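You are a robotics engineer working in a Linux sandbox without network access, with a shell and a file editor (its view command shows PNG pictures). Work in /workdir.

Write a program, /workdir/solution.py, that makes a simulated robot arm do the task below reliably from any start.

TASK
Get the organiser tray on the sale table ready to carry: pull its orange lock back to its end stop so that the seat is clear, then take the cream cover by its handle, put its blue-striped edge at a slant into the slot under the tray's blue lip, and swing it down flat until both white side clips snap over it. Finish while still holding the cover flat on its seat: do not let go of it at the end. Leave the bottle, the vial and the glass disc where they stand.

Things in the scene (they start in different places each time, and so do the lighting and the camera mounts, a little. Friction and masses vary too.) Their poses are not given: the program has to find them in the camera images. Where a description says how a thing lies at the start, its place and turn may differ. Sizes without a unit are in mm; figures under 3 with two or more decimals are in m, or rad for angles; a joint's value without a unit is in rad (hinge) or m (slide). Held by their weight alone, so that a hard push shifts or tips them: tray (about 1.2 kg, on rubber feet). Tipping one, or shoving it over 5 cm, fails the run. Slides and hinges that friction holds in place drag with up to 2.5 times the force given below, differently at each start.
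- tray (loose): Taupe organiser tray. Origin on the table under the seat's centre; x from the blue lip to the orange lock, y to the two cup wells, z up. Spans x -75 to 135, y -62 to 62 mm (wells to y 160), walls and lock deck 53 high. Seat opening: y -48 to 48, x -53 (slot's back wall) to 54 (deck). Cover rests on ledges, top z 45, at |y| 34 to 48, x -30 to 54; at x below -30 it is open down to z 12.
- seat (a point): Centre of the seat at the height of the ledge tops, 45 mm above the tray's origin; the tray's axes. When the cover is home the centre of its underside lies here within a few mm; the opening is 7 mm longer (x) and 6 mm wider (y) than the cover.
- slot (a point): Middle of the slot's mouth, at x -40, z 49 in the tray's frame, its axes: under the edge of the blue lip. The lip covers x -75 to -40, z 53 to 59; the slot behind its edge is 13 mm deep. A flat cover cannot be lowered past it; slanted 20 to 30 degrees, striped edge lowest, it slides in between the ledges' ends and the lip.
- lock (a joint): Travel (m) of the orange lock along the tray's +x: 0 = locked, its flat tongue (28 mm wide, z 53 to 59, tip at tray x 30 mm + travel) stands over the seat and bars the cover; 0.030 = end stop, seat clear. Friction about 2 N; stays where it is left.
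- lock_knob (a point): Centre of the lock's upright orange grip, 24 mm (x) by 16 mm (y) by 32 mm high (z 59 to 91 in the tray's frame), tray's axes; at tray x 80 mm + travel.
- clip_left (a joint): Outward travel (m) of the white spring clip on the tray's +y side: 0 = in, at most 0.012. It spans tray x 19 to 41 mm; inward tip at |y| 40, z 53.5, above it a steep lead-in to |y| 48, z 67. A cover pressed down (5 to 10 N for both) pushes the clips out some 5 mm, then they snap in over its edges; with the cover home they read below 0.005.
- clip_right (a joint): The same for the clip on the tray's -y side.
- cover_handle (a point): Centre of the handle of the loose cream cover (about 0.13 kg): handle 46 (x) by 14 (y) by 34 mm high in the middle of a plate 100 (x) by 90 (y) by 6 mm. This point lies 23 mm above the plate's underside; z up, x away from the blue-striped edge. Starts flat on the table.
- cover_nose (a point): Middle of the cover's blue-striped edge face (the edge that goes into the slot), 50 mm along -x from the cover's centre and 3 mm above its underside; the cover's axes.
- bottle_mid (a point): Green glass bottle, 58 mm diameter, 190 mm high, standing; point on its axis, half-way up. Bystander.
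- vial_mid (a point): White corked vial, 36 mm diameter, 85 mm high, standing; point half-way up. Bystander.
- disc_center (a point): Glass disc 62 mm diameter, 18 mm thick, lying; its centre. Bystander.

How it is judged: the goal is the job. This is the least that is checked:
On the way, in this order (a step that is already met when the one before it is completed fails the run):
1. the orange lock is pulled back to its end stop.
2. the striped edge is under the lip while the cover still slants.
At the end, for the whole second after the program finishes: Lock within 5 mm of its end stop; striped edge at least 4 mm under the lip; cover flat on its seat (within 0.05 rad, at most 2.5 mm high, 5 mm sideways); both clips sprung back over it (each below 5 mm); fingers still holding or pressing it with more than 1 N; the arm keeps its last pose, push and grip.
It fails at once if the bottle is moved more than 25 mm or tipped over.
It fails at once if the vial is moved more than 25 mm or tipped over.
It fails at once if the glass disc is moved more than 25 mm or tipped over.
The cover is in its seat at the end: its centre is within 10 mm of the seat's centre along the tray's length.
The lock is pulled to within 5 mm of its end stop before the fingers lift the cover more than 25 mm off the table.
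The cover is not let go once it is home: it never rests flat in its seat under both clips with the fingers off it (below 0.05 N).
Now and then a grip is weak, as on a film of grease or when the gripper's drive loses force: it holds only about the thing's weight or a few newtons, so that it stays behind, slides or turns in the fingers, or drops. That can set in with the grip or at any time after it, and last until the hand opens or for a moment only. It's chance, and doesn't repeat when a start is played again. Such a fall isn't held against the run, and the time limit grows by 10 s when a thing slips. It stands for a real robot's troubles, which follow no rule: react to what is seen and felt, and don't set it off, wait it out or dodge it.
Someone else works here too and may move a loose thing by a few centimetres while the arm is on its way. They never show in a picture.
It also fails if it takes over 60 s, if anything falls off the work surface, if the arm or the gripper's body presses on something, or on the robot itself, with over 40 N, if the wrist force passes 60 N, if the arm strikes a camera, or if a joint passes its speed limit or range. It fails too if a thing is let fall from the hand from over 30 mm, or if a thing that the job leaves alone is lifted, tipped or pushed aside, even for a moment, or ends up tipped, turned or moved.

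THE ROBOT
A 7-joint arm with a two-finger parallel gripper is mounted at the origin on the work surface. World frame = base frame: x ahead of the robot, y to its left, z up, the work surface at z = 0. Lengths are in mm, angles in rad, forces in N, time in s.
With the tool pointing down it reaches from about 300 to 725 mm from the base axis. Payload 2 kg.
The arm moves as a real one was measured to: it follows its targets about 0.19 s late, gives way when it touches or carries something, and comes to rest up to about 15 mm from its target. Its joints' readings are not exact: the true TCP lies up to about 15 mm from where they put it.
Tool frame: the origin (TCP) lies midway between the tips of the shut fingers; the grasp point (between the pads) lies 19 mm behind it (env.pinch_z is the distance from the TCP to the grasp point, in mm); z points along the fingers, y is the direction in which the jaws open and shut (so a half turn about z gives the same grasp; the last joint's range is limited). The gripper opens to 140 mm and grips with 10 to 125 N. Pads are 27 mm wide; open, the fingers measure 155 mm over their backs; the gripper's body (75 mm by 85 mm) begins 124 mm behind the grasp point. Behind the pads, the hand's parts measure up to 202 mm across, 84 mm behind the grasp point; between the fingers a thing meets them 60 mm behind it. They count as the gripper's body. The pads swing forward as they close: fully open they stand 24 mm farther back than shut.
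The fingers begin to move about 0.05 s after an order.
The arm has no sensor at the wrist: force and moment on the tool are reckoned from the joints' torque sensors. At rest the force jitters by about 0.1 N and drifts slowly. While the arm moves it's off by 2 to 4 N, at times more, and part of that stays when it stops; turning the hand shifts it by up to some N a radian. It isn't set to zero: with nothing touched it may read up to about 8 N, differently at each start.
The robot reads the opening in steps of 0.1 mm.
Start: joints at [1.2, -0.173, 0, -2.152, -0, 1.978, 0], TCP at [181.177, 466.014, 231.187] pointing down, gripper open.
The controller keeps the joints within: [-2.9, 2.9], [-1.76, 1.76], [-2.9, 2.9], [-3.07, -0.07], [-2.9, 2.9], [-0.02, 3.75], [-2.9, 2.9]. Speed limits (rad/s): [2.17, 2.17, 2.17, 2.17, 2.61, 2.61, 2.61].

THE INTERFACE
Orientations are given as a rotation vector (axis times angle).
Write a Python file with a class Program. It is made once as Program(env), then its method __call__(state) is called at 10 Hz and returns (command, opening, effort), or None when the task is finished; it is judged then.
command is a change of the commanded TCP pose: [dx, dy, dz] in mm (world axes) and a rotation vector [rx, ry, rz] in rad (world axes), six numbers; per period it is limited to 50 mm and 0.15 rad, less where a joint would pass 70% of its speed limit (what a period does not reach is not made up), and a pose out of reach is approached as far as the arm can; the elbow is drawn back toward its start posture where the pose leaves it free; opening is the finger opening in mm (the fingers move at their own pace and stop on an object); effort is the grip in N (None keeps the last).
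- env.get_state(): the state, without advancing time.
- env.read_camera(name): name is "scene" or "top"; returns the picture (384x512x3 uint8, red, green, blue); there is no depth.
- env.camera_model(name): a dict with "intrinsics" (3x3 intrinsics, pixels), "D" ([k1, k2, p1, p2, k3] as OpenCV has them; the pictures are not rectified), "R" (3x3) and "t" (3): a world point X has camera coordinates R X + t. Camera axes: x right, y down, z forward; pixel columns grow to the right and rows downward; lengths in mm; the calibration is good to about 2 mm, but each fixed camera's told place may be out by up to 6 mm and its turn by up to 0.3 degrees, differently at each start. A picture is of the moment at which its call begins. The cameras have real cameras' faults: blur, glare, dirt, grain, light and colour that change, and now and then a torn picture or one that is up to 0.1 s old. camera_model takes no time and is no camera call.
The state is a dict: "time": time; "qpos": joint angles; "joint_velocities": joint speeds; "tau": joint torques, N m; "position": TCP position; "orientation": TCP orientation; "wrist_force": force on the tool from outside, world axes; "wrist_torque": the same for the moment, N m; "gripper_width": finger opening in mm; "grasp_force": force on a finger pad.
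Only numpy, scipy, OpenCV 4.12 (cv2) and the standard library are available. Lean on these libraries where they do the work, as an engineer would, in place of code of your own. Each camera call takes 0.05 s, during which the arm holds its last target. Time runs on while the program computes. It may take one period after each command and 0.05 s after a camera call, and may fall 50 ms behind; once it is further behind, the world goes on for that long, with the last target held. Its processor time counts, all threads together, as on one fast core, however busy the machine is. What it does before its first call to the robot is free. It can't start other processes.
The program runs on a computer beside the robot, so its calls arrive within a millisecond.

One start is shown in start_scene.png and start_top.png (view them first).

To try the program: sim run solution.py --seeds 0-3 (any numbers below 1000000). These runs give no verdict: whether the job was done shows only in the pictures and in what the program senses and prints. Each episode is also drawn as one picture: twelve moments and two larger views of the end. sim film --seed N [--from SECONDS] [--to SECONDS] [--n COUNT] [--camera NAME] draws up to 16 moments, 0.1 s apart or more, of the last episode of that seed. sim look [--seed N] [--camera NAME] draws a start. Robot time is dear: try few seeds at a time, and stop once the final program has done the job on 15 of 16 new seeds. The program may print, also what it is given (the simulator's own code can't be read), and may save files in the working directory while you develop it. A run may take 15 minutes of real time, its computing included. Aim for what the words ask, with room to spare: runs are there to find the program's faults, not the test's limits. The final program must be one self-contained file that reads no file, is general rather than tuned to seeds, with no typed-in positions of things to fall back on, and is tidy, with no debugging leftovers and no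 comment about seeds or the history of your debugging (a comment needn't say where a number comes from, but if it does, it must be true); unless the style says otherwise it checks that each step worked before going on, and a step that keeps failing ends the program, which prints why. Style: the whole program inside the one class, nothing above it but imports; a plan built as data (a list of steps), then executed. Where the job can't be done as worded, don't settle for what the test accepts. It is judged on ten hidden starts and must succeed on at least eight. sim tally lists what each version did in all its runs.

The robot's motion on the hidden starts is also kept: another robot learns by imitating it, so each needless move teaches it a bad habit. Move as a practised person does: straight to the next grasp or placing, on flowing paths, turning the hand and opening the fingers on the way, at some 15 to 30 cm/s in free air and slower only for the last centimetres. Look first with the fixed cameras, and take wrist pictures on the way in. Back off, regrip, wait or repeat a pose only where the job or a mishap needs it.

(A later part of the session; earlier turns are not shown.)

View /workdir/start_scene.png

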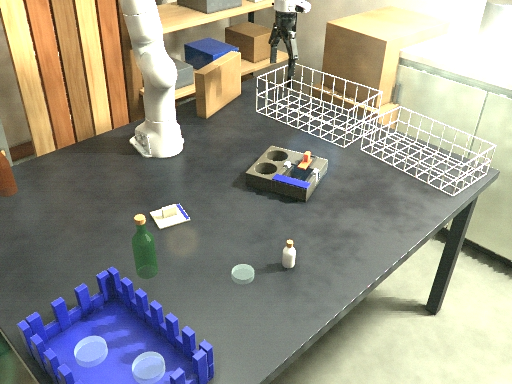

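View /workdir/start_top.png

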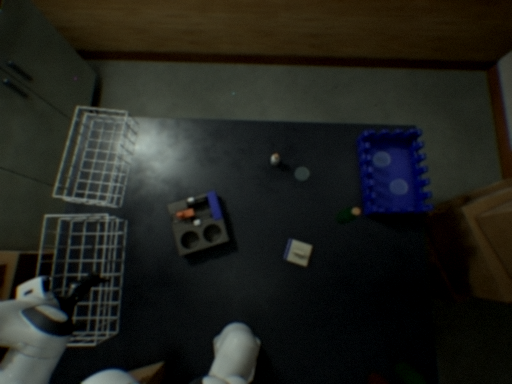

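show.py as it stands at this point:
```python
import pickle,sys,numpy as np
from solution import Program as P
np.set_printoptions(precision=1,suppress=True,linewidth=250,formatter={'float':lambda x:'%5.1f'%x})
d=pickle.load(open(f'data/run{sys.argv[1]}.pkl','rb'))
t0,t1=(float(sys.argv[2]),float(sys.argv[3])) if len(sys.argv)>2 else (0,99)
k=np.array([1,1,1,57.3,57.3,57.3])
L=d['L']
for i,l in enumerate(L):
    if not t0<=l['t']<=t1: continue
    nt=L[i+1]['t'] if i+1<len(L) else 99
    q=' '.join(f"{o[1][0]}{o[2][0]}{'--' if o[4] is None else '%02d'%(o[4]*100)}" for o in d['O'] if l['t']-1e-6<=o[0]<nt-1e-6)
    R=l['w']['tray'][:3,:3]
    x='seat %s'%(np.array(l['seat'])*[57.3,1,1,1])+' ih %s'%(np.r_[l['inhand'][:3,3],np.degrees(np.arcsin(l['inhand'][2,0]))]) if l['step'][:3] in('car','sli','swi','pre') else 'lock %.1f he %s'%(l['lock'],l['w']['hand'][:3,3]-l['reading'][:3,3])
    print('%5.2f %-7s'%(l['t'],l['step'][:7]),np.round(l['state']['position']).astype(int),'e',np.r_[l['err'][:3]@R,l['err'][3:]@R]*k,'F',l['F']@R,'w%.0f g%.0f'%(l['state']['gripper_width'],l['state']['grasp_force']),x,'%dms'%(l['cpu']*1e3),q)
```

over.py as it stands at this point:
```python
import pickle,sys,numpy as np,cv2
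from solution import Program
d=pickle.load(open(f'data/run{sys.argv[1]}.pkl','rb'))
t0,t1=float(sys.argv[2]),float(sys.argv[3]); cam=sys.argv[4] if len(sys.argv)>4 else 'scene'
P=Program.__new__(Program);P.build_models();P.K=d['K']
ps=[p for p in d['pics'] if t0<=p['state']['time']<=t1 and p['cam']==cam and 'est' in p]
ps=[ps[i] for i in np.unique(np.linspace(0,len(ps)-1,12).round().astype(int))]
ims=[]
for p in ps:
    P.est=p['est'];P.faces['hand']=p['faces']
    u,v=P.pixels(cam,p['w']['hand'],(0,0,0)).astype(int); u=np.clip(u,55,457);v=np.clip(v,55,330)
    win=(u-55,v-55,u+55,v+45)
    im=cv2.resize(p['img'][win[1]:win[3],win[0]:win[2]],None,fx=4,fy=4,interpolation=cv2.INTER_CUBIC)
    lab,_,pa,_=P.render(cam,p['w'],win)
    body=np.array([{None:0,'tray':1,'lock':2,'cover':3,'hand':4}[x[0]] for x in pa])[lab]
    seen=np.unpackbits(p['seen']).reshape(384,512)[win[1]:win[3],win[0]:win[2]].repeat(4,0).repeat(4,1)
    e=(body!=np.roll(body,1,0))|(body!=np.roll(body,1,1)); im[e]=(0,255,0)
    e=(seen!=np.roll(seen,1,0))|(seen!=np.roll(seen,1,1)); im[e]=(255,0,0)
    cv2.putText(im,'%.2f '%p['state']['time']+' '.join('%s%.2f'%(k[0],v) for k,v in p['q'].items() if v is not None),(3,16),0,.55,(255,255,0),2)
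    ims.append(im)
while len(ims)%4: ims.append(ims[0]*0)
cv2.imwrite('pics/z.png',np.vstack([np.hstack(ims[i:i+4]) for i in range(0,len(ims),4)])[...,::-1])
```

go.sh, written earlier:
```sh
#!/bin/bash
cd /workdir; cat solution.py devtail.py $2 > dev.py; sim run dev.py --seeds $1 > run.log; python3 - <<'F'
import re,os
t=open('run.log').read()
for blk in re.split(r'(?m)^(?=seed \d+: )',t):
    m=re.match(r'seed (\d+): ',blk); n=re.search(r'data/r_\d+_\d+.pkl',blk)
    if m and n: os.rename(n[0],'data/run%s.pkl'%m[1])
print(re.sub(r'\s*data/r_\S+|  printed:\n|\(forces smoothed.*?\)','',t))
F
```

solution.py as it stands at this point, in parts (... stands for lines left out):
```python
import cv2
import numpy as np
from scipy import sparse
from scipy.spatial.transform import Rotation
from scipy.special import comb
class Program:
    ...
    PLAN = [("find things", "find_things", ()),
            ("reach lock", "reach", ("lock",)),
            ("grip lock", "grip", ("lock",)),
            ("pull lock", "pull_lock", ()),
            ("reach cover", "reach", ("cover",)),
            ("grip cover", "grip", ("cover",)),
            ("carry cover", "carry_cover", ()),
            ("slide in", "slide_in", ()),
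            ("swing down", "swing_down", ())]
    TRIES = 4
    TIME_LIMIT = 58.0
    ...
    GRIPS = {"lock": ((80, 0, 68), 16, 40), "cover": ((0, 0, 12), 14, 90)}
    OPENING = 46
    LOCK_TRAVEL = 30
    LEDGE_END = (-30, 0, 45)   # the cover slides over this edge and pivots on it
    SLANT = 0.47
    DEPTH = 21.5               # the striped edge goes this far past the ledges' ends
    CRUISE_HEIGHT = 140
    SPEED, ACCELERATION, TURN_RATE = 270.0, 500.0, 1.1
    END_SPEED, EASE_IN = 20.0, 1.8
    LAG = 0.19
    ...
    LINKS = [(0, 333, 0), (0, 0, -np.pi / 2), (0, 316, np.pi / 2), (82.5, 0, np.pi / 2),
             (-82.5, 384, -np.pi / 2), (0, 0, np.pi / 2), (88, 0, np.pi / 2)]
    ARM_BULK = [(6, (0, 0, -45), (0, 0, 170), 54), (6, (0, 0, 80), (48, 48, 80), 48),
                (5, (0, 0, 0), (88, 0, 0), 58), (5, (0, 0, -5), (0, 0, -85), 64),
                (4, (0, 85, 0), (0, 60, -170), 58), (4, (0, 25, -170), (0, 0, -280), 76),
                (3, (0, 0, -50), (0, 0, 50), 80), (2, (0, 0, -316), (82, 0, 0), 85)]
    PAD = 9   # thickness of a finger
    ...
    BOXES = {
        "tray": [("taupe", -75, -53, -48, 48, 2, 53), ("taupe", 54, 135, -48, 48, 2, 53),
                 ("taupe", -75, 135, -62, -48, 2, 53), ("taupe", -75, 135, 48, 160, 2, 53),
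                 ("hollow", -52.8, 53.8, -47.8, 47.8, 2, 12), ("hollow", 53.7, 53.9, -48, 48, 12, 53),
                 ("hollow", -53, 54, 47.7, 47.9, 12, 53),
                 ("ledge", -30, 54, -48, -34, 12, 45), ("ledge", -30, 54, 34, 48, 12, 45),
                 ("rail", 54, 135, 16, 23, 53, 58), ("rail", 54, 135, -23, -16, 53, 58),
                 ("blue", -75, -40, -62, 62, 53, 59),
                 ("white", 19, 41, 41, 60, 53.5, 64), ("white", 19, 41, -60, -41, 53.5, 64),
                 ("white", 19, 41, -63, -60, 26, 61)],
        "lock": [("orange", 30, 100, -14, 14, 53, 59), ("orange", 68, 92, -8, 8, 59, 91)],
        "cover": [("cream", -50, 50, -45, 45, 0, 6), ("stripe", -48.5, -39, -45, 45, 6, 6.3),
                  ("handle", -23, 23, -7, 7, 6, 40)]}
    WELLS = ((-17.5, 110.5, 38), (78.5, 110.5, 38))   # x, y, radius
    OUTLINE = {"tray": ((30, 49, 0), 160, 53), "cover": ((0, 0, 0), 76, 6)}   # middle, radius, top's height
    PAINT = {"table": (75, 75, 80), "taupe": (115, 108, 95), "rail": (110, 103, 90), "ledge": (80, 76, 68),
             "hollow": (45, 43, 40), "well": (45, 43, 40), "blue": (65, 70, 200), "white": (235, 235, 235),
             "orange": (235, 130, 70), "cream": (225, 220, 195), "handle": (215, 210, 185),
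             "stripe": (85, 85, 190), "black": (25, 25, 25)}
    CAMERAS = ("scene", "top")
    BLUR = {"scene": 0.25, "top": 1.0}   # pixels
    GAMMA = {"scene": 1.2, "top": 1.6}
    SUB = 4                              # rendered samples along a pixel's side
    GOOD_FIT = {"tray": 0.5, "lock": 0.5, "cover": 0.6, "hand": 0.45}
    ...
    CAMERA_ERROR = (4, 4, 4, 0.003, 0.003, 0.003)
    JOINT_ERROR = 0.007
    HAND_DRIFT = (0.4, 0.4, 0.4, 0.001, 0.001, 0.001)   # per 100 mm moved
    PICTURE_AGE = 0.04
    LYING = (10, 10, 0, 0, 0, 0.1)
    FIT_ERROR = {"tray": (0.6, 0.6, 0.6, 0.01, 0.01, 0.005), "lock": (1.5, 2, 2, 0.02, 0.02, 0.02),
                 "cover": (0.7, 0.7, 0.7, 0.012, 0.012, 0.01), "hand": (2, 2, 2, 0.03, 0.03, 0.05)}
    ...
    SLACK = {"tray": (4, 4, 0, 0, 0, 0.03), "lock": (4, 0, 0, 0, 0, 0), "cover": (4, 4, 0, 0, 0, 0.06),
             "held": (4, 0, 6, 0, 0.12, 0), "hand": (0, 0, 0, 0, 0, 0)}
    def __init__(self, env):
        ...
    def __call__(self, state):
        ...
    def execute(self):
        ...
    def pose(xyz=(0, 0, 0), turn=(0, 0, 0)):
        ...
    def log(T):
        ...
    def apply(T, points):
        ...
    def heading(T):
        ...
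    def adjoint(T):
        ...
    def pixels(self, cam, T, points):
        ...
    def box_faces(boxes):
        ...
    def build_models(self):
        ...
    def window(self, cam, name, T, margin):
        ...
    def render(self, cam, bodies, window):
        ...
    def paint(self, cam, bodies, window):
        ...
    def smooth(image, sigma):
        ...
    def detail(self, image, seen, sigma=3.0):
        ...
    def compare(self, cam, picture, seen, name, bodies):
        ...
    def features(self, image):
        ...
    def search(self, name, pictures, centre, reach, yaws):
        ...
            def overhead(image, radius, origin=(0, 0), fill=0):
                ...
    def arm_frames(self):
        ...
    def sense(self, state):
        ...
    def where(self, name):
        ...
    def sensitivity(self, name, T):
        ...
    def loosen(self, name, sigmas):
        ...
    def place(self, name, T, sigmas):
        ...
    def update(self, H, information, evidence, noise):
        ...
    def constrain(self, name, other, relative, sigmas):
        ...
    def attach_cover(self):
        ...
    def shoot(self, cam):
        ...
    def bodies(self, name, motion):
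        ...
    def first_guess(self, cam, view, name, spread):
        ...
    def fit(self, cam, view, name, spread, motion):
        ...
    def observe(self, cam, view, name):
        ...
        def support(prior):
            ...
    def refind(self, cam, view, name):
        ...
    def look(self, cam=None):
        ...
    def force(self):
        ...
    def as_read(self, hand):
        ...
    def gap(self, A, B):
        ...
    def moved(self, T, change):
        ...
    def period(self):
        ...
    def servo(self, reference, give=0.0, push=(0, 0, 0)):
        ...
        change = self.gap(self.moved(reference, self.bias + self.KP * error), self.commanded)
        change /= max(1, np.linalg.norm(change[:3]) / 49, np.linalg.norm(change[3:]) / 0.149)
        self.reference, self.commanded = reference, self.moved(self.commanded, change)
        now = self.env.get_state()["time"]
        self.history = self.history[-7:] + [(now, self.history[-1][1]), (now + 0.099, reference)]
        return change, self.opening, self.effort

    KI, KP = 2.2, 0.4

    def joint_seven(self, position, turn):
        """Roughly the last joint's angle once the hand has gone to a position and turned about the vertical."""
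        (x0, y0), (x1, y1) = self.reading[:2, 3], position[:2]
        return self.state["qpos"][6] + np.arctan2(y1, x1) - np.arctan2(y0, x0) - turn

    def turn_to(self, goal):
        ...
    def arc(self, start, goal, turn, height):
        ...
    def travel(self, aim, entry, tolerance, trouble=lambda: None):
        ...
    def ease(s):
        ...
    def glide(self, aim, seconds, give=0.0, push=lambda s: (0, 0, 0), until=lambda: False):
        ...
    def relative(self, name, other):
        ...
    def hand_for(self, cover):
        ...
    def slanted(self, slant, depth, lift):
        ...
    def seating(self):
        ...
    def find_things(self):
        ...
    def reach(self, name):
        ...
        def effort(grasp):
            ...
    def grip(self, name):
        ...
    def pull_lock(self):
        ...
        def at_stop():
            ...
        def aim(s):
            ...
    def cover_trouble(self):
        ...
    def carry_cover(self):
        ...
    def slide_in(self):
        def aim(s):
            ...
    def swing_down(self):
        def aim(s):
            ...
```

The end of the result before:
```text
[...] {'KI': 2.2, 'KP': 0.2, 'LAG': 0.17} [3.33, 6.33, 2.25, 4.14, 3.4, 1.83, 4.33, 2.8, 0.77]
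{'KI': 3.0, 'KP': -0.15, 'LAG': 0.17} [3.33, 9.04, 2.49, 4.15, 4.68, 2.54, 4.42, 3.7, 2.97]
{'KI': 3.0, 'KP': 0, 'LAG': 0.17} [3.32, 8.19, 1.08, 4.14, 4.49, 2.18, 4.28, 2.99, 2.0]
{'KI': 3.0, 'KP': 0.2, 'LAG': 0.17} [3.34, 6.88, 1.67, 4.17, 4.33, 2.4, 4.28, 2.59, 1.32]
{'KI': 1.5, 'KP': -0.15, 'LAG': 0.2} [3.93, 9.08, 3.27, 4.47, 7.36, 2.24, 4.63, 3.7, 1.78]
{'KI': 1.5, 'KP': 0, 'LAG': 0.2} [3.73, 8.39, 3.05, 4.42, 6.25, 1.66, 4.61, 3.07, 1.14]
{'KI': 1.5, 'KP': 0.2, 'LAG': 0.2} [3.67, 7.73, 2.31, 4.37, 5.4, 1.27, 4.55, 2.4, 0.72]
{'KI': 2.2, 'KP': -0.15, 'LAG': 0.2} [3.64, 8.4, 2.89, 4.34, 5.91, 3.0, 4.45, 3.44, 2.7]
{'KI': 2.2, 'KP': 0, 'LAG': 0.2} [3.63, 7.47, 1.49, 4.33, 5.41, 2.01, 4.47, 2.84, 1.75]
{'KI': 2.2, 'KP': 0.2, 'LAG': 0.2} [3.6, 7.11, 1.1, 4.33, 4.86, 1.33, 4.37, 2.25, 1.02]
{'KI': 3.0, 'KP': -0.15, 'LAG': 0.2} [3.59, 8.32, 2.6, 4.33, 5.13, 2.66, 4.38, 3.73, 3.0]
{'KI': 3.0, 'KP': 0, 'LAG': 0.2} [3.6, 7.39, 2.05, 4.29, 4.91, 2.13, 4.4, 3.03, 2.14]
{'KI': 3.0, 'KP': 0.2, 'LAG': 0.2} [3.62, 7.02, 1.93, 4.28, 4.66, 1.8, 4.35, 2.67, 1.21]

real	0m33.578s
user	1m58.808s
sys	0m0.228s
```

```bash
cd /workdir; sed -i 's/KI, KP = 2.2, 0.4/KI, KP = 2.2, 0.3/; s/LAG = 0.19/LAG = 0.175/' solution.py; ./go.sh 1; python3 show.py 1 | cut -c1-215; python3 over.py 1 10.5 30
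```

View /workdir/pics/z.png

```text
seed 1: ran (13.47 s, 0.62 s of it while the program computed)
  peaks : {'wrist_N': 7.18, 'joint_speed': 0.4}
    12.0 s, carry cover: the cover has slipped out
    Stopped: 'carry cover' cannot be completed.
seed 1 drawn, picture: /workdir/pics/film_29_1.png
1 run

 0.00 reach l [181 465 230] e [  0.0   0.0  -0.0  -0.0   0.0   0.0] F [  0.0   0.0   0.0] w140 g0 lock 0.0 he [  0.0   0.0   0.0] 702ms tt90 st79 tt90 st79 tc88 sc93 tc88 sc94
 0.84 reach l [181 465 230] e [  0.1   0.1  -0.0  -0.0   0.0   0.0] F [  0.0   0.0   0.0] w130 g0 lock 0.9 he [  0.0   0.0   0.0] 88ms st79 sl88 sc94 sh23
 0.99 reach l [188 462 230] e [ -5.8  -4.8   0.5  -0.1   0.0   0.4] F [  0.0   0.0   0.0] w93 g0 lock 0.9 he [  0.0   0.0   0.0] 4ms 
 1.09 reach l [200 456 229] e [ -4.6  -2.7   1.0  -0.3   0.1   0.5] F [  0.0   0.0   0.0] w68 g0 lock 1.3 he [  0.0   0.0   0.0] 60ms st79 sl87 sc93 sh25
 1.24 reach l [231 440 228] e [ -6.2  -3.4   1.1  -0.5   0.0   0.7] F [  0.0   0.0   0.0] w46 g0 lock 1.3 he [  0.0   0.0   0.0] 4ms 
 1.34 reach l [253 426 227] e [  2.5   3.3   0.9  -0.5  -0.1   0.2] F [  0.0   0.0   0.0] w46 g0 lock 2.0 he [  0.0   0.0   0.0] 39ms tt91 tl91 tc88
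 1.49 reach l [289 403 224] e [  1.2  -3.1  -2.6  -0.6   0.0   1.2] F [  0.0   0.0   0.0] w46 g0 lock 2.0 he [  0.0   0.0   0.0] 4ms 
 1.59 reach l [309 390 222] e [  8.0   1.2  -3.0  -0.4   0.2   0.4] F [  0.0   0.0   0.0] w46 g0 lock 2.1 he [  0.0   0.0   0.0] 79ms st80 sl89 sc92 sh22
 1.74 reach l [339 373 214] e [ -0.0  -7.4  -4.7  -0.1   0.5   1.1] F [  0.0   0.0   0.0] w46 g0 lock 2.1 he [  0.0   0.0   0.0] 3ms 
 1.84 reach l [356 363 207] e [  4.0  -3.9  -0.8   0.0   0.5  -0.0] F [  0.0   0.0   0.0] w46 g0 lock 2.2 he [  0.0   0.0   0.0] 78ms st80 sl88 sc93 sh38
 1.99 reach l [388 345 195] e [ -2.3 -11.0   0.6   0.2   0.2   0.6] F [  0.0   0.0   0.0] w46 g0 lock 2.2 he [  0.0   0.0   0.0] 3ms 
 2.09 reach l [409 334 188] e [  4.5  -4.5   3.2   0.3  -0.2  -0.5] F [  0.0   0.0   0.0] w46 g0 lock 2.4 he [  0.0   0.0   0.0] 37ms tt92 tl92 tc88
 2.24 reach l [445 315 180] e [  0.5  -7.5  -0.4   0.4  -0.7   0.3] F [  0.0   0.0   0.0] w46 g0 lock 2.5 he [  0.0   0.0   0.0] 61ms st79 sl88 sc94 sh44
 2.39 reach l [476 300 172] e [  0.1  -5.9  -2.0   0.2  -0.7   0.4] F [  0.0   0.0   0.0] w46 g0 lock 2.5 he [  0.0   0.0   0.0] 63ms st78 sl87 sc94 sh40
 2.54 reach l [506 286 163] e [ -3.1  -5.7  -3.8   0.0  -0.3   0.3] F [  0.0   0.0   0.0] w46 g0 lock 2.6 he [  0.0   0.0   0.0] 44ms tt91 tl90 tc87
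 2.69 reach l [536 270 150] e [ -2.1  -3.7  -2.9  -0.1  -0.1   0.2] F [  0.0   0.0   0.0] w46 g0 lock 2.7 he [  0.0   0.0   0.0] 78ms st78 sl88 sc93 sh27
 2.84 reach l [562 255 135] e [  2.6  -0.5   0.1  -0.3  -0.2   0.0] F [  0.0   0.0   0.0] w46 g0 lock 2.7 he [  0.0   0.0   0.0] 63ms st78 sl88 sc93 sh35
 2.99 reach l [581 245 121] e [  5.3   2.0   2.5  -0.4  -0.4  -0.2] F [  0.0   0.0   0.0] w46 g0 lock 2.9 he [  0.0   0.0   0.0] 39ms tt90 tl94 tc87
 3.14 reach l [591 242 109] e [  3.7   3.3   3.1  -0.4  -0.4  -0.4] F [  0.0   0.0   0.0] w46 g0 lock 2.9 he [ -3.3  -1.8  -1.9] 78ms st76 sl85 sc94 sh70
 3.29 reach l [596 242  99] e [  0.5   3.6   1.9  -0.3  -0.3  -0.6] F [ -0.6   0.2  -0.4] w46 g0 lock 2.9 he [ -4.1  -1.5  -1.5] 83ms st74 sl86 sc91 sh84
 3.44 reach l [600 245  96] e [ -1.1   1.6   3.8  -0.3  -0.2  -0.7] F [ -0.1   1.0   0.3] w46 g0 lock 3.1 he [ -4.0  -1.6  -1.6] 41ms tt90 tl96 tc87
 3.59 reach l [603 246  94] e [ -2.5   1.4  -1.5  -0.1  -0.0  -0.7] F [  0.3   0.0  -0.0] w46 g0 lock 3.1 he [ -4.8  -1.1  -1.8] 70ms st75 sl87 sc93 sh75
 3.74 reach l [605 245  88] e [ -1.3   2.5  -3.8   0.0   0.0  -0.5] F [  0.3  -0.1  -0.5] w46 g0 lock 3.1 he [ -5.7  -0.4  -2.3] 58ms st74 sl87 sc93 sh75
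 3.89 reach l [607 243  81] e [ -0.1   3.3  -2.6   0.0   0.1  -0.4] F [  0.6   0.3  -0.3] w46 g0 lock 3.2 he [ -5.7  -0.4  -2.3] 39ms tt91 tl97 tc87
 4.04 grip lo [609 243  74] e [  0.4   3.8  -0.3  -0.1   0.1  -0.3] F [  0.6   0.4  -0.5] w46 g0 lock 3.2 he [ -6.0  -0.1  -2.6] 72ms st74 sl83 sc93 sh69
 4.19 grip lo [609 243  70] e [ -0.5   3.9   1.1  -0.1   0.2  -0.4] F [  0.1   0.2  -0.9] w36 g0 lock 3.2 he [ -6.1  -0.1  -2.6] 3ms 
 4.29 grip lo [608 244  68] e [ -2.6   5.7   5.9  -0.2   0.3  -0.3] F [ -2.5   5.2   7.6] w15 g40 lock 3.2 he [ -6.1  -0.1  -2.5] 3ms 
 4.39 pull lo [608 244  68] e [ -1.2   3.6   2.6  -0.1   0.4  -0.1] F [  0.2   2.4   2.2] w15 g39 lock 3.4 he [ -9.5   3.4  -5.7] 60ms st76 sl81 sc92 sh74
 4.54 pull lo [608 244  68] e [ -1.5   3.5   2.0  -0.2   0.6   0.1] F [ -0.6   2.0   0.5] w15 g39 lock 3.8 he [ -9.6   3.4  -5.8] 31ms tt92 tl97 tc87
 4.69 pull lo [608 244  68] e [  0.4   3.2   2.1  -0.2   0.5   0.2] F [ -1.8   1.9   0.3] w15 g39 lock 3.9 he [ -9.6   3.4  -6.0] 78ms st76 sl80 sc93 sh73
 4.84 pull lo [608 244  68] e [  4.7   2.7   2.1  -0.1   0.0   0.1] F [ -3.9   1.6   0.5] w15 g39 lock 4.0 he [ -9.7   3.4  -6.3] 78ms st76 sl80 sc93 sh74
 4.99 pull lo [607 247  68] e [  8.2   2.1   1.9  -0.0  -0.3   0.1] F [ -5.3   1.6   0.4] w15 g39 lock 7.2 he [ -9.7   3.3  -6.4] 34ms tt91 tl96 tc87
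 5.14 pull lo [605 254  68] e [  7.3   0.9   1.9   0.1  -0.3   0.1] F [ -5.0   0.2   1.1] w15 g39 lock 15.9 he [ -9.7   3.3  -6.4] 86ms st74 sl69 sc93 sh64
 5.29 pull lo [602 263  68] e [  4.2   0.1   1.6   0.2  -0.1   0.1] F [ -4.6  -0.4   1.0] w15 g39 lock 26.3 he [ -9.8   3.3  -6.6] 86ms st74 sl78 sc93 sh79
 5.44 pull lo [600 269  68] e [  1.5  -0.4   1.4   0.3  -0.1   0.1] F [ -4.8  -0.9   1.1] w15 g39 lock 30.0 he [ -9.9   3.2  -6.7] 35ms tt90 tl97 tc87
 5.59 pull lo [599 271  68] e [ -0.3  -0.4   1.5   0.3  -0.1  -0.0] F [ -5.2  -0.0   1.1] w15 g39 lock 30.0 he [-10.0   3.2  -7.0] 70ms st76 sl74 sc93 sh77
 5.74 pull lo [599 271  68] e [ -0.3  -0.2   1.7   0.3  -0.1  -0.0] F [ -4.9   0.6   1.3] w15 g39 lock 30.0 he [-10.1   3.2  -7.2] 65ms st76 sl75 sc93 sh78
 5.89 reach c [599 271  68] e [  1.2  -0.3   1.5   0.3  -0.1  -0.0] F [ -4.7   1.3   1.3] w15 g39 lock 30.0 he [-10.1   3.2  -7.2] 2ms 
 5.99 reach c [599 273  68] e [  0.0  -0.5   1.7   0.3   0.0  -0.0] F [ -1.6   1.2  -0.3] w22 g0 lock 30.0 he [-10.2   3.2  -7.2] 2ms 
 6.09 reach c [597 278  69] e [ -5.6  -0.2   1.2   0.3   0.3  -0.4] F [  0.0   0.0   0.0] w45 g0 lock 32.1 he [-10.2   3.3  -7.3] 36ms tt90 tl94 tc87
 6.24 reach c [596 284  70] e [-11.7   0.7  -0.2   0.5   0.5  -0.7] F [  0.0   0.0   0.0] w46 g0 lock 32.1 he [-10.2   3.2  -7.3] 3ms 
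 6.34 reach c [598 285  73] e [-12.0   2.7   0.1   0.7   0.6  -0.6] F [  0.0   0.0   0.0] w46 g0 lock 31.8 he [-10.1   3.2  -7.3] 79ms st76 sl83 sc93 sh75
 6.49 reach c [601 280  84] e [ -8.3   5.4   6.6   0.7   0.6  -0.3] F [  0.0   0.0   0.0] w46 g0 lock 31.8 he [-10.0   3.4  -7.4] 3ms 
 6.59 reach c [602 274  94] e [ -4.6   5.6   2.9   0.7   0.6   0.3] F [  0.0   0.0   0.0] w46 g0 lock 31.7 he [-10.2   3.8  -7.4] 66ms st77 sl88 sc94 sh77
 6.74 reach c [602 262 110] e [ -4.5   8.5  -0.2   0.5   0.6  -0.8] F [  0.0   0.0   0.0] w46 g0 lock 31.7 he [-10.0   4.0  -7.4] 3ms 
 6.84 reach c [602 252 119] e [ -1.3   8.5  -5.2   0.4   0.5   0.5] F [  0.0   0.0   0.0] w46 g0 lock 32.1 he [ -9.8   4.2  -7.4] 40ms tt90 tl97 tc87
 6.99 reach c [597 229 125] e [ -4.1  10.2  -3.7   0.2   0.1  -1.8] F [  0.0   0.0   0.0] w46 g0 lock 32.1 he [ -9.5   4.4  -7.4] 3ms 
 7.09 reach c [592 212 127] e [  1.4   4.3  -3.5  -0.3  -0.0   0.0] F [  0.0   0.0   0.0] w46 g0 lock 31.9 he [ -9.9   4.7  -7.3] 78ms st79 sl87 sc94 sh75
 7.24 reach c [580 183 128] e [ -1.3  -0.3  -0.3  -1.2  -0.1  -1.6] F [  0.0   0.0   0.0] w46 g0 lock 31.9 he [ -9.6   4.9  -7.1] 3ms 
 7.34 reach c [575 166 129] e [  4.0  -5.9  -0.6  -1.4  -0.1   0.4] F [  0.0   0.0   0.0] w46 g0 lock 31.7 he [ -9.6   5.1  -6.9] 87ms st77 sl90 sc94 sh68
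 7.49 reach c [569 139 132] e [ -1.0  -3.4  -0.5  -1.1  -0.0  -1.1] F [  0.0   0.0   0.0] w46 g0 lock 31.7 he [ -9.3   5.5  -6.8] 4ms 
 7.59 reach c [567 124 133] e [  3.4  -5.1  -1.3  -0.7   0.1   0.7] F [  0.0   0.0   0.0] w46 g0 lock 31.7 he [ -9.2   5.7  -6.8] 36ms tt87 tl-- tc87
 7.74 reach c [563  98 134] e [ -2.5  -0.9  -0.9  -0.3   0.0  -1.0] F [  0.0   0.0   0.0] w46 g0 lock 31.7 he [ -8.8   6.0  -6.8] 3ms 
 7.84 reach c [560  81 134] e [  2.2  -3.3  -0.9  -0.1   0.1   0.7] F [  0.0   0.0   0.0] w46 g0 lock 31.7 he [ -8.7   6.2  -6.7] 65ms st77 sl90 sc91 sh78
 7.99 reach c [555  54 134] e [ -3.1  -0.2  -0.1  -0.1   0.0  -1.0] F [  0.0   0.0   0.0] w46 g0 lock 31.7 he [ -8.3   6.6  -6.6] 3ms 
 8.09 reach c [551  36 134] e [  2.2  -3.0   0.0  -0.1   0.1   0.7] F [  0.0   0.0   0.0] w46 g0 lock 31.6 he [ -8.3   6.1  -6.2] 83ms st79 sl89 sc94 sh87
 8.24 reach c [546   8 134] e [ -2.9   0.1   0.1  -0.0   0.0  -1.0] F [  0.0   0.0   0.0] w46 g0 lock 31.6 he [ -8.0   6.5  -6.2] 3ms 
 8.34 reach c [543  -9 134] e [  2.3  -2.6  -0.1   0.0   0.1   0.7] F [  0.0   0.0   0.0] w46 g0 lock 31.5 he [ -7.7   6.8  -6.1] 38ms tt92 tl84 tc86
 8.49 reach c [538 -38 134] e [ -3.3   0.5  -0.4   0.1   0.1  -1.0] F [  0.0   0.0   0.0] w46 g0 lock 31.5 he [ -7.3   7.3  -6.1] 3ms 
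 8.59 reach c [534 -55 133] e [  1.8  -2.3  -0.4   0.1   0.1   0.7] F [  0.0   0.0   0.0] w46 g0 lock 31.4 he [ -8.1   6.0  -5.5] 90ms st79 sl89 sc93 sh68
 8.74 reach c [529 -83 132] e [ -3.8   0.8  -0.5   0.1   0.1  -1.0] F [  0.0   0.0   0.0] w46 g0 lock 31.4 he [ -7.7   6.5  -5.5] 3ms 
 8.84 reach c [ 526 -101  131] e [  1.5  -2.3  -0.5   0.2   0.1   0.6] F [  0.0   0.0   0.0] w46 g0 lock 31.4 he [ -8.1   6.4  -5.7] 84ms st79 sl89 sc93 sh86
 8.99 reach c [ 520 -129  131] e [ -4.7  -0.7  -2.7   0.3  -0.1  -1.1] F [  0.0   0.0   0.0] w46 g0 lock 31.4 he [ -7.7   7.0  -5.7] 4ms 
 9.09 reach c [ 516 -146  131] e [  0.3  -4.5  -3.7   0.3  -0.1   0.5] F [  0.0   0.0   0.0] w46 g0 lock 31.5 he [ -7.4   7.3  -5.7] 35ms tt90 tl89 tc81
 9.24 reach c [ 509 -175  128] e [ -6.1  -4.0  -4.8   0.3  -0.4  -1.3] F [  0.0   0.0   0.0] w46 g0 lock 31.4 he [ -8.5   7.3  -6.1] 75ms st79 sl89 sc91 sh71
 9.39 reach c [ 502 -200  123] e [ -6.3  -6.2  -3.2   0.1  -0.6  -1.4] F [  0.0   0.0   0.0] w46 g0 lock 31.4 he [ -9.8   7.2  -6.4] 85ms st79 sl89 sc91 sh83
 9.54 reach c [ 499 -226  116] e [ -8.1  -5.0  -2.5   0.1  -0.4  -1.1] F [  0.0   0.0   0.0] w46 g0 lock 31.4 he [ -9.4   7.9  -6.4] 35ms tt90 tl88 tc--
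 9.69 reach c [ 499 -253  108] e [ -6.1  -3.3  -2.5   0.1  -0.2  -0.5] F [  0.0   0.0   0.0] w46 g0 lock 31.4 he [ -9.0   8.6  -6.4] 68ms st79 sl86 sc93 sh37
 9.84 reach c [ 499 -277   97] e [ -1.3  -1.8  -1.5   0.0  -0.0   0.1] F [  0.0   0.0   0.0] w46 g0 lock 31.3 he [ -8.2   7.7  -6.0] 73ms st79 sl88 sc92 sh59
 9.99 reach c [ 498 -294   84] e [  2.8  -1.4  -0.2  -0.2  -0.0   0.6] F [  0.0   0.0   0.0] w46 g0 lock 31.4 he [ -8.1   8.0  -6.0] 36ms tt91 tl88 tc--
10.14 reach c [ 497 -303   68] e [  5.0  -1.8  -0.1  -0.4  -0.1   1.3] F [  0.0   0.0   0.0] w46 g0 lock 31.3 he [ -7.3   6.9  -5.6] 84ms st79 sl89 sc91 sh84
10.29 reach c [ 497 -305   54] e [  4.5  -0.3   0.6  -0.6  -0.2   1.7] F [  0.1  -0.3  -0.7] w46 g0 lock 31.3 he [ -7.0   6.0  -5.3] 82ms st79 sl89 sc87 sh83
10.44 reach c [ 499 -304   42] e [  4.3   2.6   0.8  -0.6  -0.2   1.6] F [  0.5  -0.4   0.0] w46 g0 lock 31.3 he [ -7.1   6.0  -5.3] 34ms tt91 tl88 tc--
10.59 reach c [ 500 -301   34] e [  3.2   4.4   0.9  -0.4  -0.1   1.1] F [  1.0  -0.8  -0.5] w46 g0 lock 31.3 he [ -7.3   5.4  -5.2] 82ms st79 sl89 sc83 sh77
10.74 reach c [ 498 -300   27] e [  1.9   3.5   0.8  -0.2  -0.0   0.6] F [  0.5  -0.9  -0.6] w46 g0 lock 31.3 he [ -7.1   5.3  -5.3] 61ms st79 sl90 sc77 sh69
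10.89 reach c [ 496 -300   23] e [  1.5   1.1   0.2  -0.1   0.0   0.3] F [  0.5  -1.3  -0.4] w46 g0 lock 31.3 he [ -7.1   5.3  -5.3] 39ms tt91 tl88 tc--
11.04 grip co [ 494 -299   19] e [  1.4  -0.9  -0.7   0.0   0.1   0.2] F [  0.7  -1.1  -0.7] w46 g0 lock 31.3 he [ -7.2   5.0  -5.3] 54ms st79 sl89 sc77 sh61
11.19 grip co [ 494 -298   18] e [  0.3  -0.5  -0.5   0.2   0.1   0.2] F [  0.5  -1.0  -0.7] w36 g0 lock 31.3 he [ -7.2   5.0  -5.3] 3ms 
11.29 grip co [ 495 -297   17] e [  0.4   2.7   5.1   0.3   0.2   0.1] F [  1.9   3.4  10.3] w12 g47 lock 31.3 he [ -7.2   5.0  -5.3] 3ms 
11.39 carry c [ 496 -297   18] e [ -0.5   2.2  -0.4   0.5   0.2   0.1] F [  0.0   0.0   0.0] w11 g90 seat [  0.0 -120.9 -42.6 -413.5] ih [ -1.0   0.0  12.1   0.1] 66ms st79 sl90 sc79 sh59
11.54 carry c [ 497 -297   18] e [ -0.4   2.3  -0.5   0.6   0.3   0.2] F [  0.0   0.0   0.0] w11 g90 seat [ -0.0 -121.6 -41.2 -413.2] ih [ -1.0   0.0  12.1   0.1] 5ms 
11.64 carry c [ 496 -297   18] e [ -0.0   2.2   2.0   0.6   0.2   0.1] F [  0.0   0.0   0.0] w14 g7 seat [  0.0 -120.9 -41.2 -413.9] ih [ -1.0   0.0  12.1   0.1] 39ms tt91 tl89 tc--
11.79 carry c [ 499 -299   24] e [  2.5   3.7  14.0   0.7  -0.3  -0.5] F [  0.0   0.0   0.0] w14 g6 seat [  0.6 -119.5 -38.1 -415.2] ih [ -1.0   0.0  12.1   0.1] 6ms 
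11.89 carry c [ 500 -299   35] e [  3.8   4.2  13.1   0.6  -0.5  -0.8] F [  0.0   0.0   0.0] w14 g5 seat [  0.6 -115.1 -29.7 -415.6] ih [ -0.9  -0.1  12.3   0.3] 91ms st79 sl88 sc78 sh44
12.04 carry c [ 504 -293   65] e [  3.8   4.2  13.1   0.6  -0.5  -0.8] F [ -0.8  -0.3   2.9] w0 g0 seat [  0.3 -104.5   3.3 -412.3] ih [ -0.9  -0.1  12.3   0.3] 0ms
```

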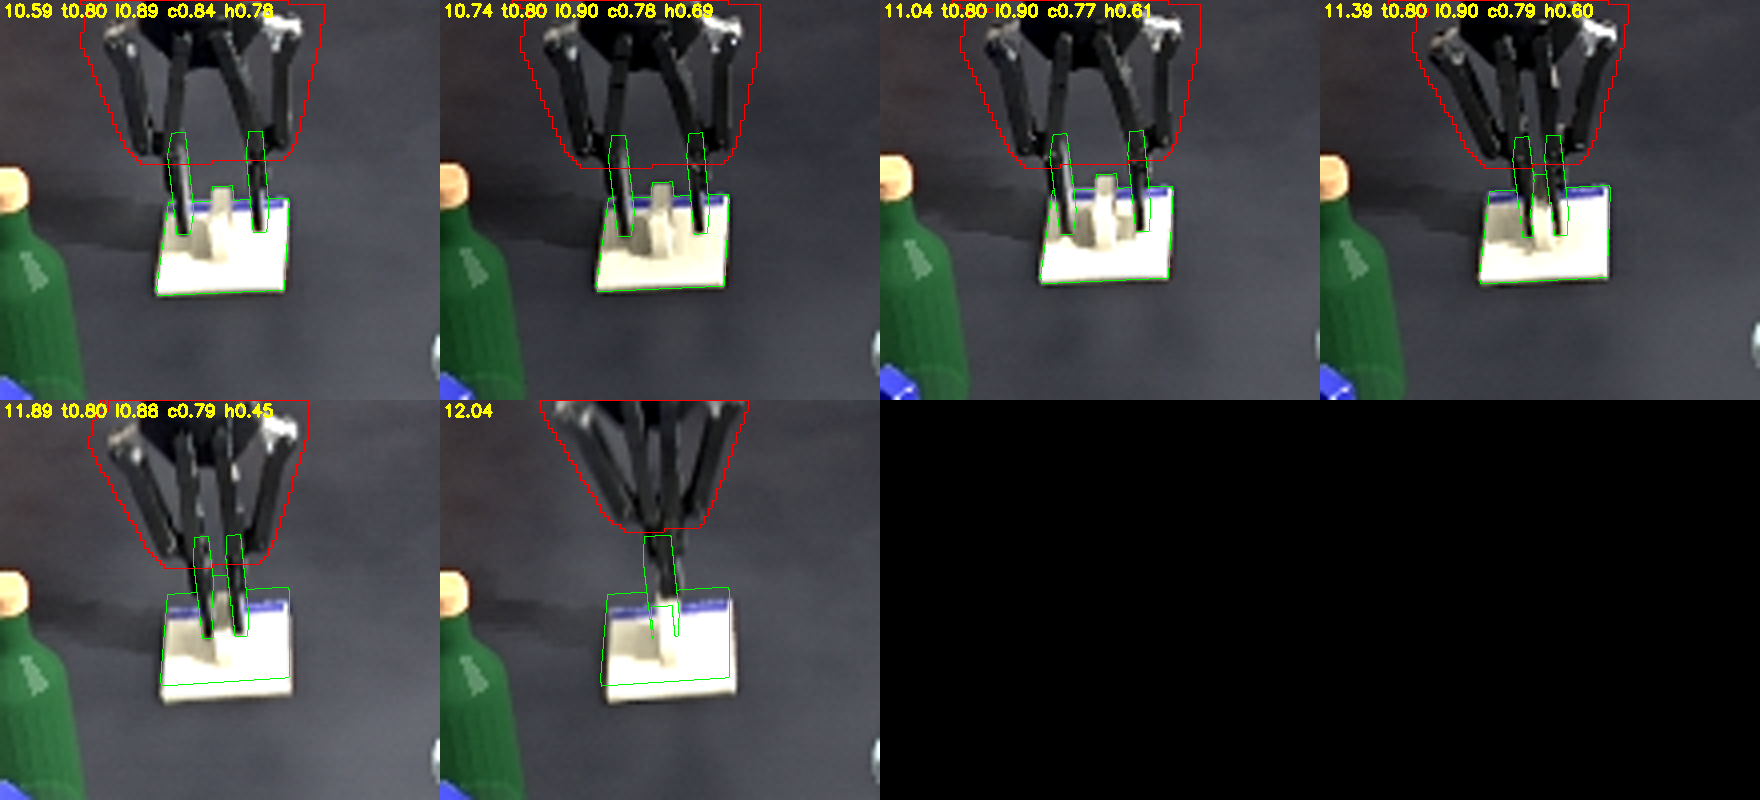

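```bash
cd /workdir; cat > t4.py <<'E'
import os; os.environ['OPENBLAS_NUM_THREADS']='1'
import pickle,numpy as np,sys
from solution import Program
from multiprocessing import Pool
np.set_printoptions(precision=1,suppress=True,linewidth=200)
def start(s):
    d=pickle.load(open(f'data/s{s}.pkl','rb'))
    class E:
        n=0
        def get_state(s): return d['state']
        def camera_model(s,c): return d['cam'][c]
        def read_camera(s,c): s.n+=1; return d['img'][c][s.n%3]
    P=Program(E()); P(d['state']); return P
def one(s):
    P=start(s); o=[]
    base=dict(P.est),P.cov.copy()
    for c in P.CAMERAS:
        P.est,P.cov=dict(base[0]),base[1].copy()
        for i in range(12):P.look(c)
        o.append(P.est['lock'][0,3])
    base=dict(P.est),P.cov.copy(); rng=np.random.default_rng(s); l=''
    for n in('tray','cover'):
      for c in P.CAMERAS:
        v=P.shoot(c); q0=P.compare(c,*v,n,P.bodies(n,np.zeros(6)))[2]; l+=f' | {n[0]}{c[0]} {q0:.2f}'
        for r in(12,25,45):
            P.est,P.cov=dict(base[0]),base[1].copy(); a=rng.uniform(0,6.3)
            P.est[n]=P.est[n]@P.pose((r*np.cos(a),r*np.sin(a),0),(0,0,rng.uniform(-.15,.15)))
            P.look(c);P.look(c); l+=' %.1f'%np.linalg.norm(P.est[n][:2,3]-base[0][n][:2,3])
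        P.est,P.cov=dict(base[0]),base[1].copy()
    return f'{s} lock {np.array(o)} {l}'
if __name__=='__main__':
  with Pool(4) as p: print('\n'.join(p.map(one,range(24))))
E
python3 t4.py
```

```text
0 lock [ 1.8 -0.3]  | ts 0.75 1.5 0.5 0.3 | tt 0.88 0.5 1.1 0.2 | cs 0.84 2.1 2.2 1.7 | ct 0.90 0.2 7.5 0.4
1 lock [2.6 2.9]  | ts 0.79 1.8 1.1 1.2 | tt 0.92 8.9 0.5 0.3 | cs 0.87 2.1 2.4 2.6 | ct 0.89 0.4 0.8 0.4
2 lock [2.  2.6]  | ts 0.79 1.6 1.9 1.8 | tt 0.91 0.3 0.1 0.2 | cs 0.88 3.7 6.7 2.1 | ct 0.92 0.8 0.5 0.8
3 lock [4.3 3.4]  | ts 0.78 0.3 1.7 0.8 | tt 0.89 1.1 0.7 0.6 | cs 0.92 1.0 5.8 1.2 | ct 0.97 0.9 2.0 0.6
4 lock [3.1 3.6]  | ts 0.81 2.0 1.9 1.4 | tt 0.91 1.0 0.6 0.5 | cs 0.89 1.0 2.2 1.3 | ct 0.88 0.9 2.8 1.6
5 lock [1.5 0.5]  | ts 0.69 3.2 2.0 0.6 | tt 0.89 1.2 0.3 0.5 | cs 0.88 2.2 2.0 1.8 | ct 0.92 1.0 1.1 0.5
6 lock [1.9 0.5]  | ts 0.85 2.2 25.1 45.3 | tt 0.89 0.4 0.5 0.6 | cs 0.84 1.5 2.0 1.9 | ct 0.96 0.9 1.2 0.3
7 lock [ 0.6 -1. ]  | ts 0.79 1.7 2.7 0.6 | tt 0.88 0.3 0.3 0.2 | cs 0.87 1.6 1.8 1.2 | ct 0.90 1.0 0.6 0.3
8 lock [0.5 0.2]  | ts 0.84 0.8 0.5 0.4 | tt 0.91 1.0 0.2 0.8 | cs 0.92 1.8 1.3 1.4 | ct 0.93 4.9 0.3 3.1
9 lock [3.6 2.8]  | ts 0.76 1.6 2.9 1.7 | tt 0.82 1.6 1.8 1.5 | cs 0.78 3.1 2.4 2.6 | ct 0.92 1.7 2.3 1.7
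10 lock [4.5 3.2]  | ts 0.75 1.6 1.0 0.6 | tt 0.89 0.5 0.6 0.4 | cs 0.91 2.5 1.2 1.8 | ct 0.93 1.4 1.6 2.1
11 lock [ 0.1 -0.3]  | ts 0.81 1.9 1.7 0.7 | tt 0.85 1.7 1.8 0.8 | cs 0.93 0.1 2.4 1.9 | ct 0.93 0.6 0.8 1.0
12 lock [5.  4.5]  | ts 0.71 3.3 5.0 2.1 | tt 0.87 0.5 1.0 0.6 | cs 0.84 3.3 3.2 3.3 | ct 0.91 1.2 0.2 0.7
13 lock [3.7 4.6]  | ts 0.78 1.1 2.1 0.8 | tt 0.89 1.4 2.1 0.7 | cs 0.94 1.1 2.2 1.7 | ct 0.90 0.6 0.7 0.4
14 lock [3.7 5.5]  | ts 0.74 2.3 4.4 1.5 | tt 0.86 0.5 0.8 0.5 | cs 0.82 2.6 2.6 2.4 | ct 0.90 0.5 0.5 0.7
15 lock [4.6 5.4]  | ts 0.80 1.5 1.9 1.5 | tt 0.86 0.7 0.5 0.2 | cs 0.92 0.3 0.3 0.2 | ct 0.93 0.8 1.9 0.4
16 lock [1.4 1.2]  | ts 0.78 1.6 1.6 1.0 | tt 0.90 1.0 0.1 1.1 | cs 0.87 1.0 2.0 1.0 | ct 0.92 1.2 2.1 0.7
17 lock [2.2 1.9]  | ts 0.78 3.2 3.0 1.1 | tt 0.89 0.5 0.3 0.5 | cs 0.84 2.1 3.8 3.8 | ct 0.94 0.7 2.0 0.4
18 lock [3.9 1.5]  | ts 0.77 4.1 4.6 2.4 | tt 0.87 0.6 1.5 0.2 | cs 0.86 3.3 2.7 3.7 | ct 0.89 1.5 1.4 1.1
19 lock [ 0.9 -0.5]  | ts 0.80 1.6 1.3 0.7 | tt 0.85 0.3 0.3 0.3 | cs 0.93 1.1 0.6 1.4 | ct 0.94 0.7 0.9 0.2
20 lock [2.2 1.6]  | ts 0.78 2.3 1.5 2.7 | tt 0.87 1.4 0.6 0.7 | cs 0.92 1.5 2.4 2.4 | ct 0.97 1.0 0.2 0.9
21 lock [4.1 3.2]  | ts 0.78 0.8 0.5 0.3 | tt 0.88 0.7 0.7 0.5 | cs 0.89 1.1 6.4 6.7 | ct 0.91 0.6 0.1 0.4
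22 lock [2.1 0.7]  | ts 0.84 1.8 2.0 0.5 | tt 0.85 0.6 1.6 0.1 | cs 0.82 1.0 25.1 44.9 | ct 0.96 0.8 1.9 0.6
23 lock [3.4 3.7]  | ts 0.80 2.6 1.9 0.7 | tt 0.85 0.2 0.2 0.1 | cs 0.93 0.9 0.5 0.9 | ct 0.96 0.5 4.4 0.4
```

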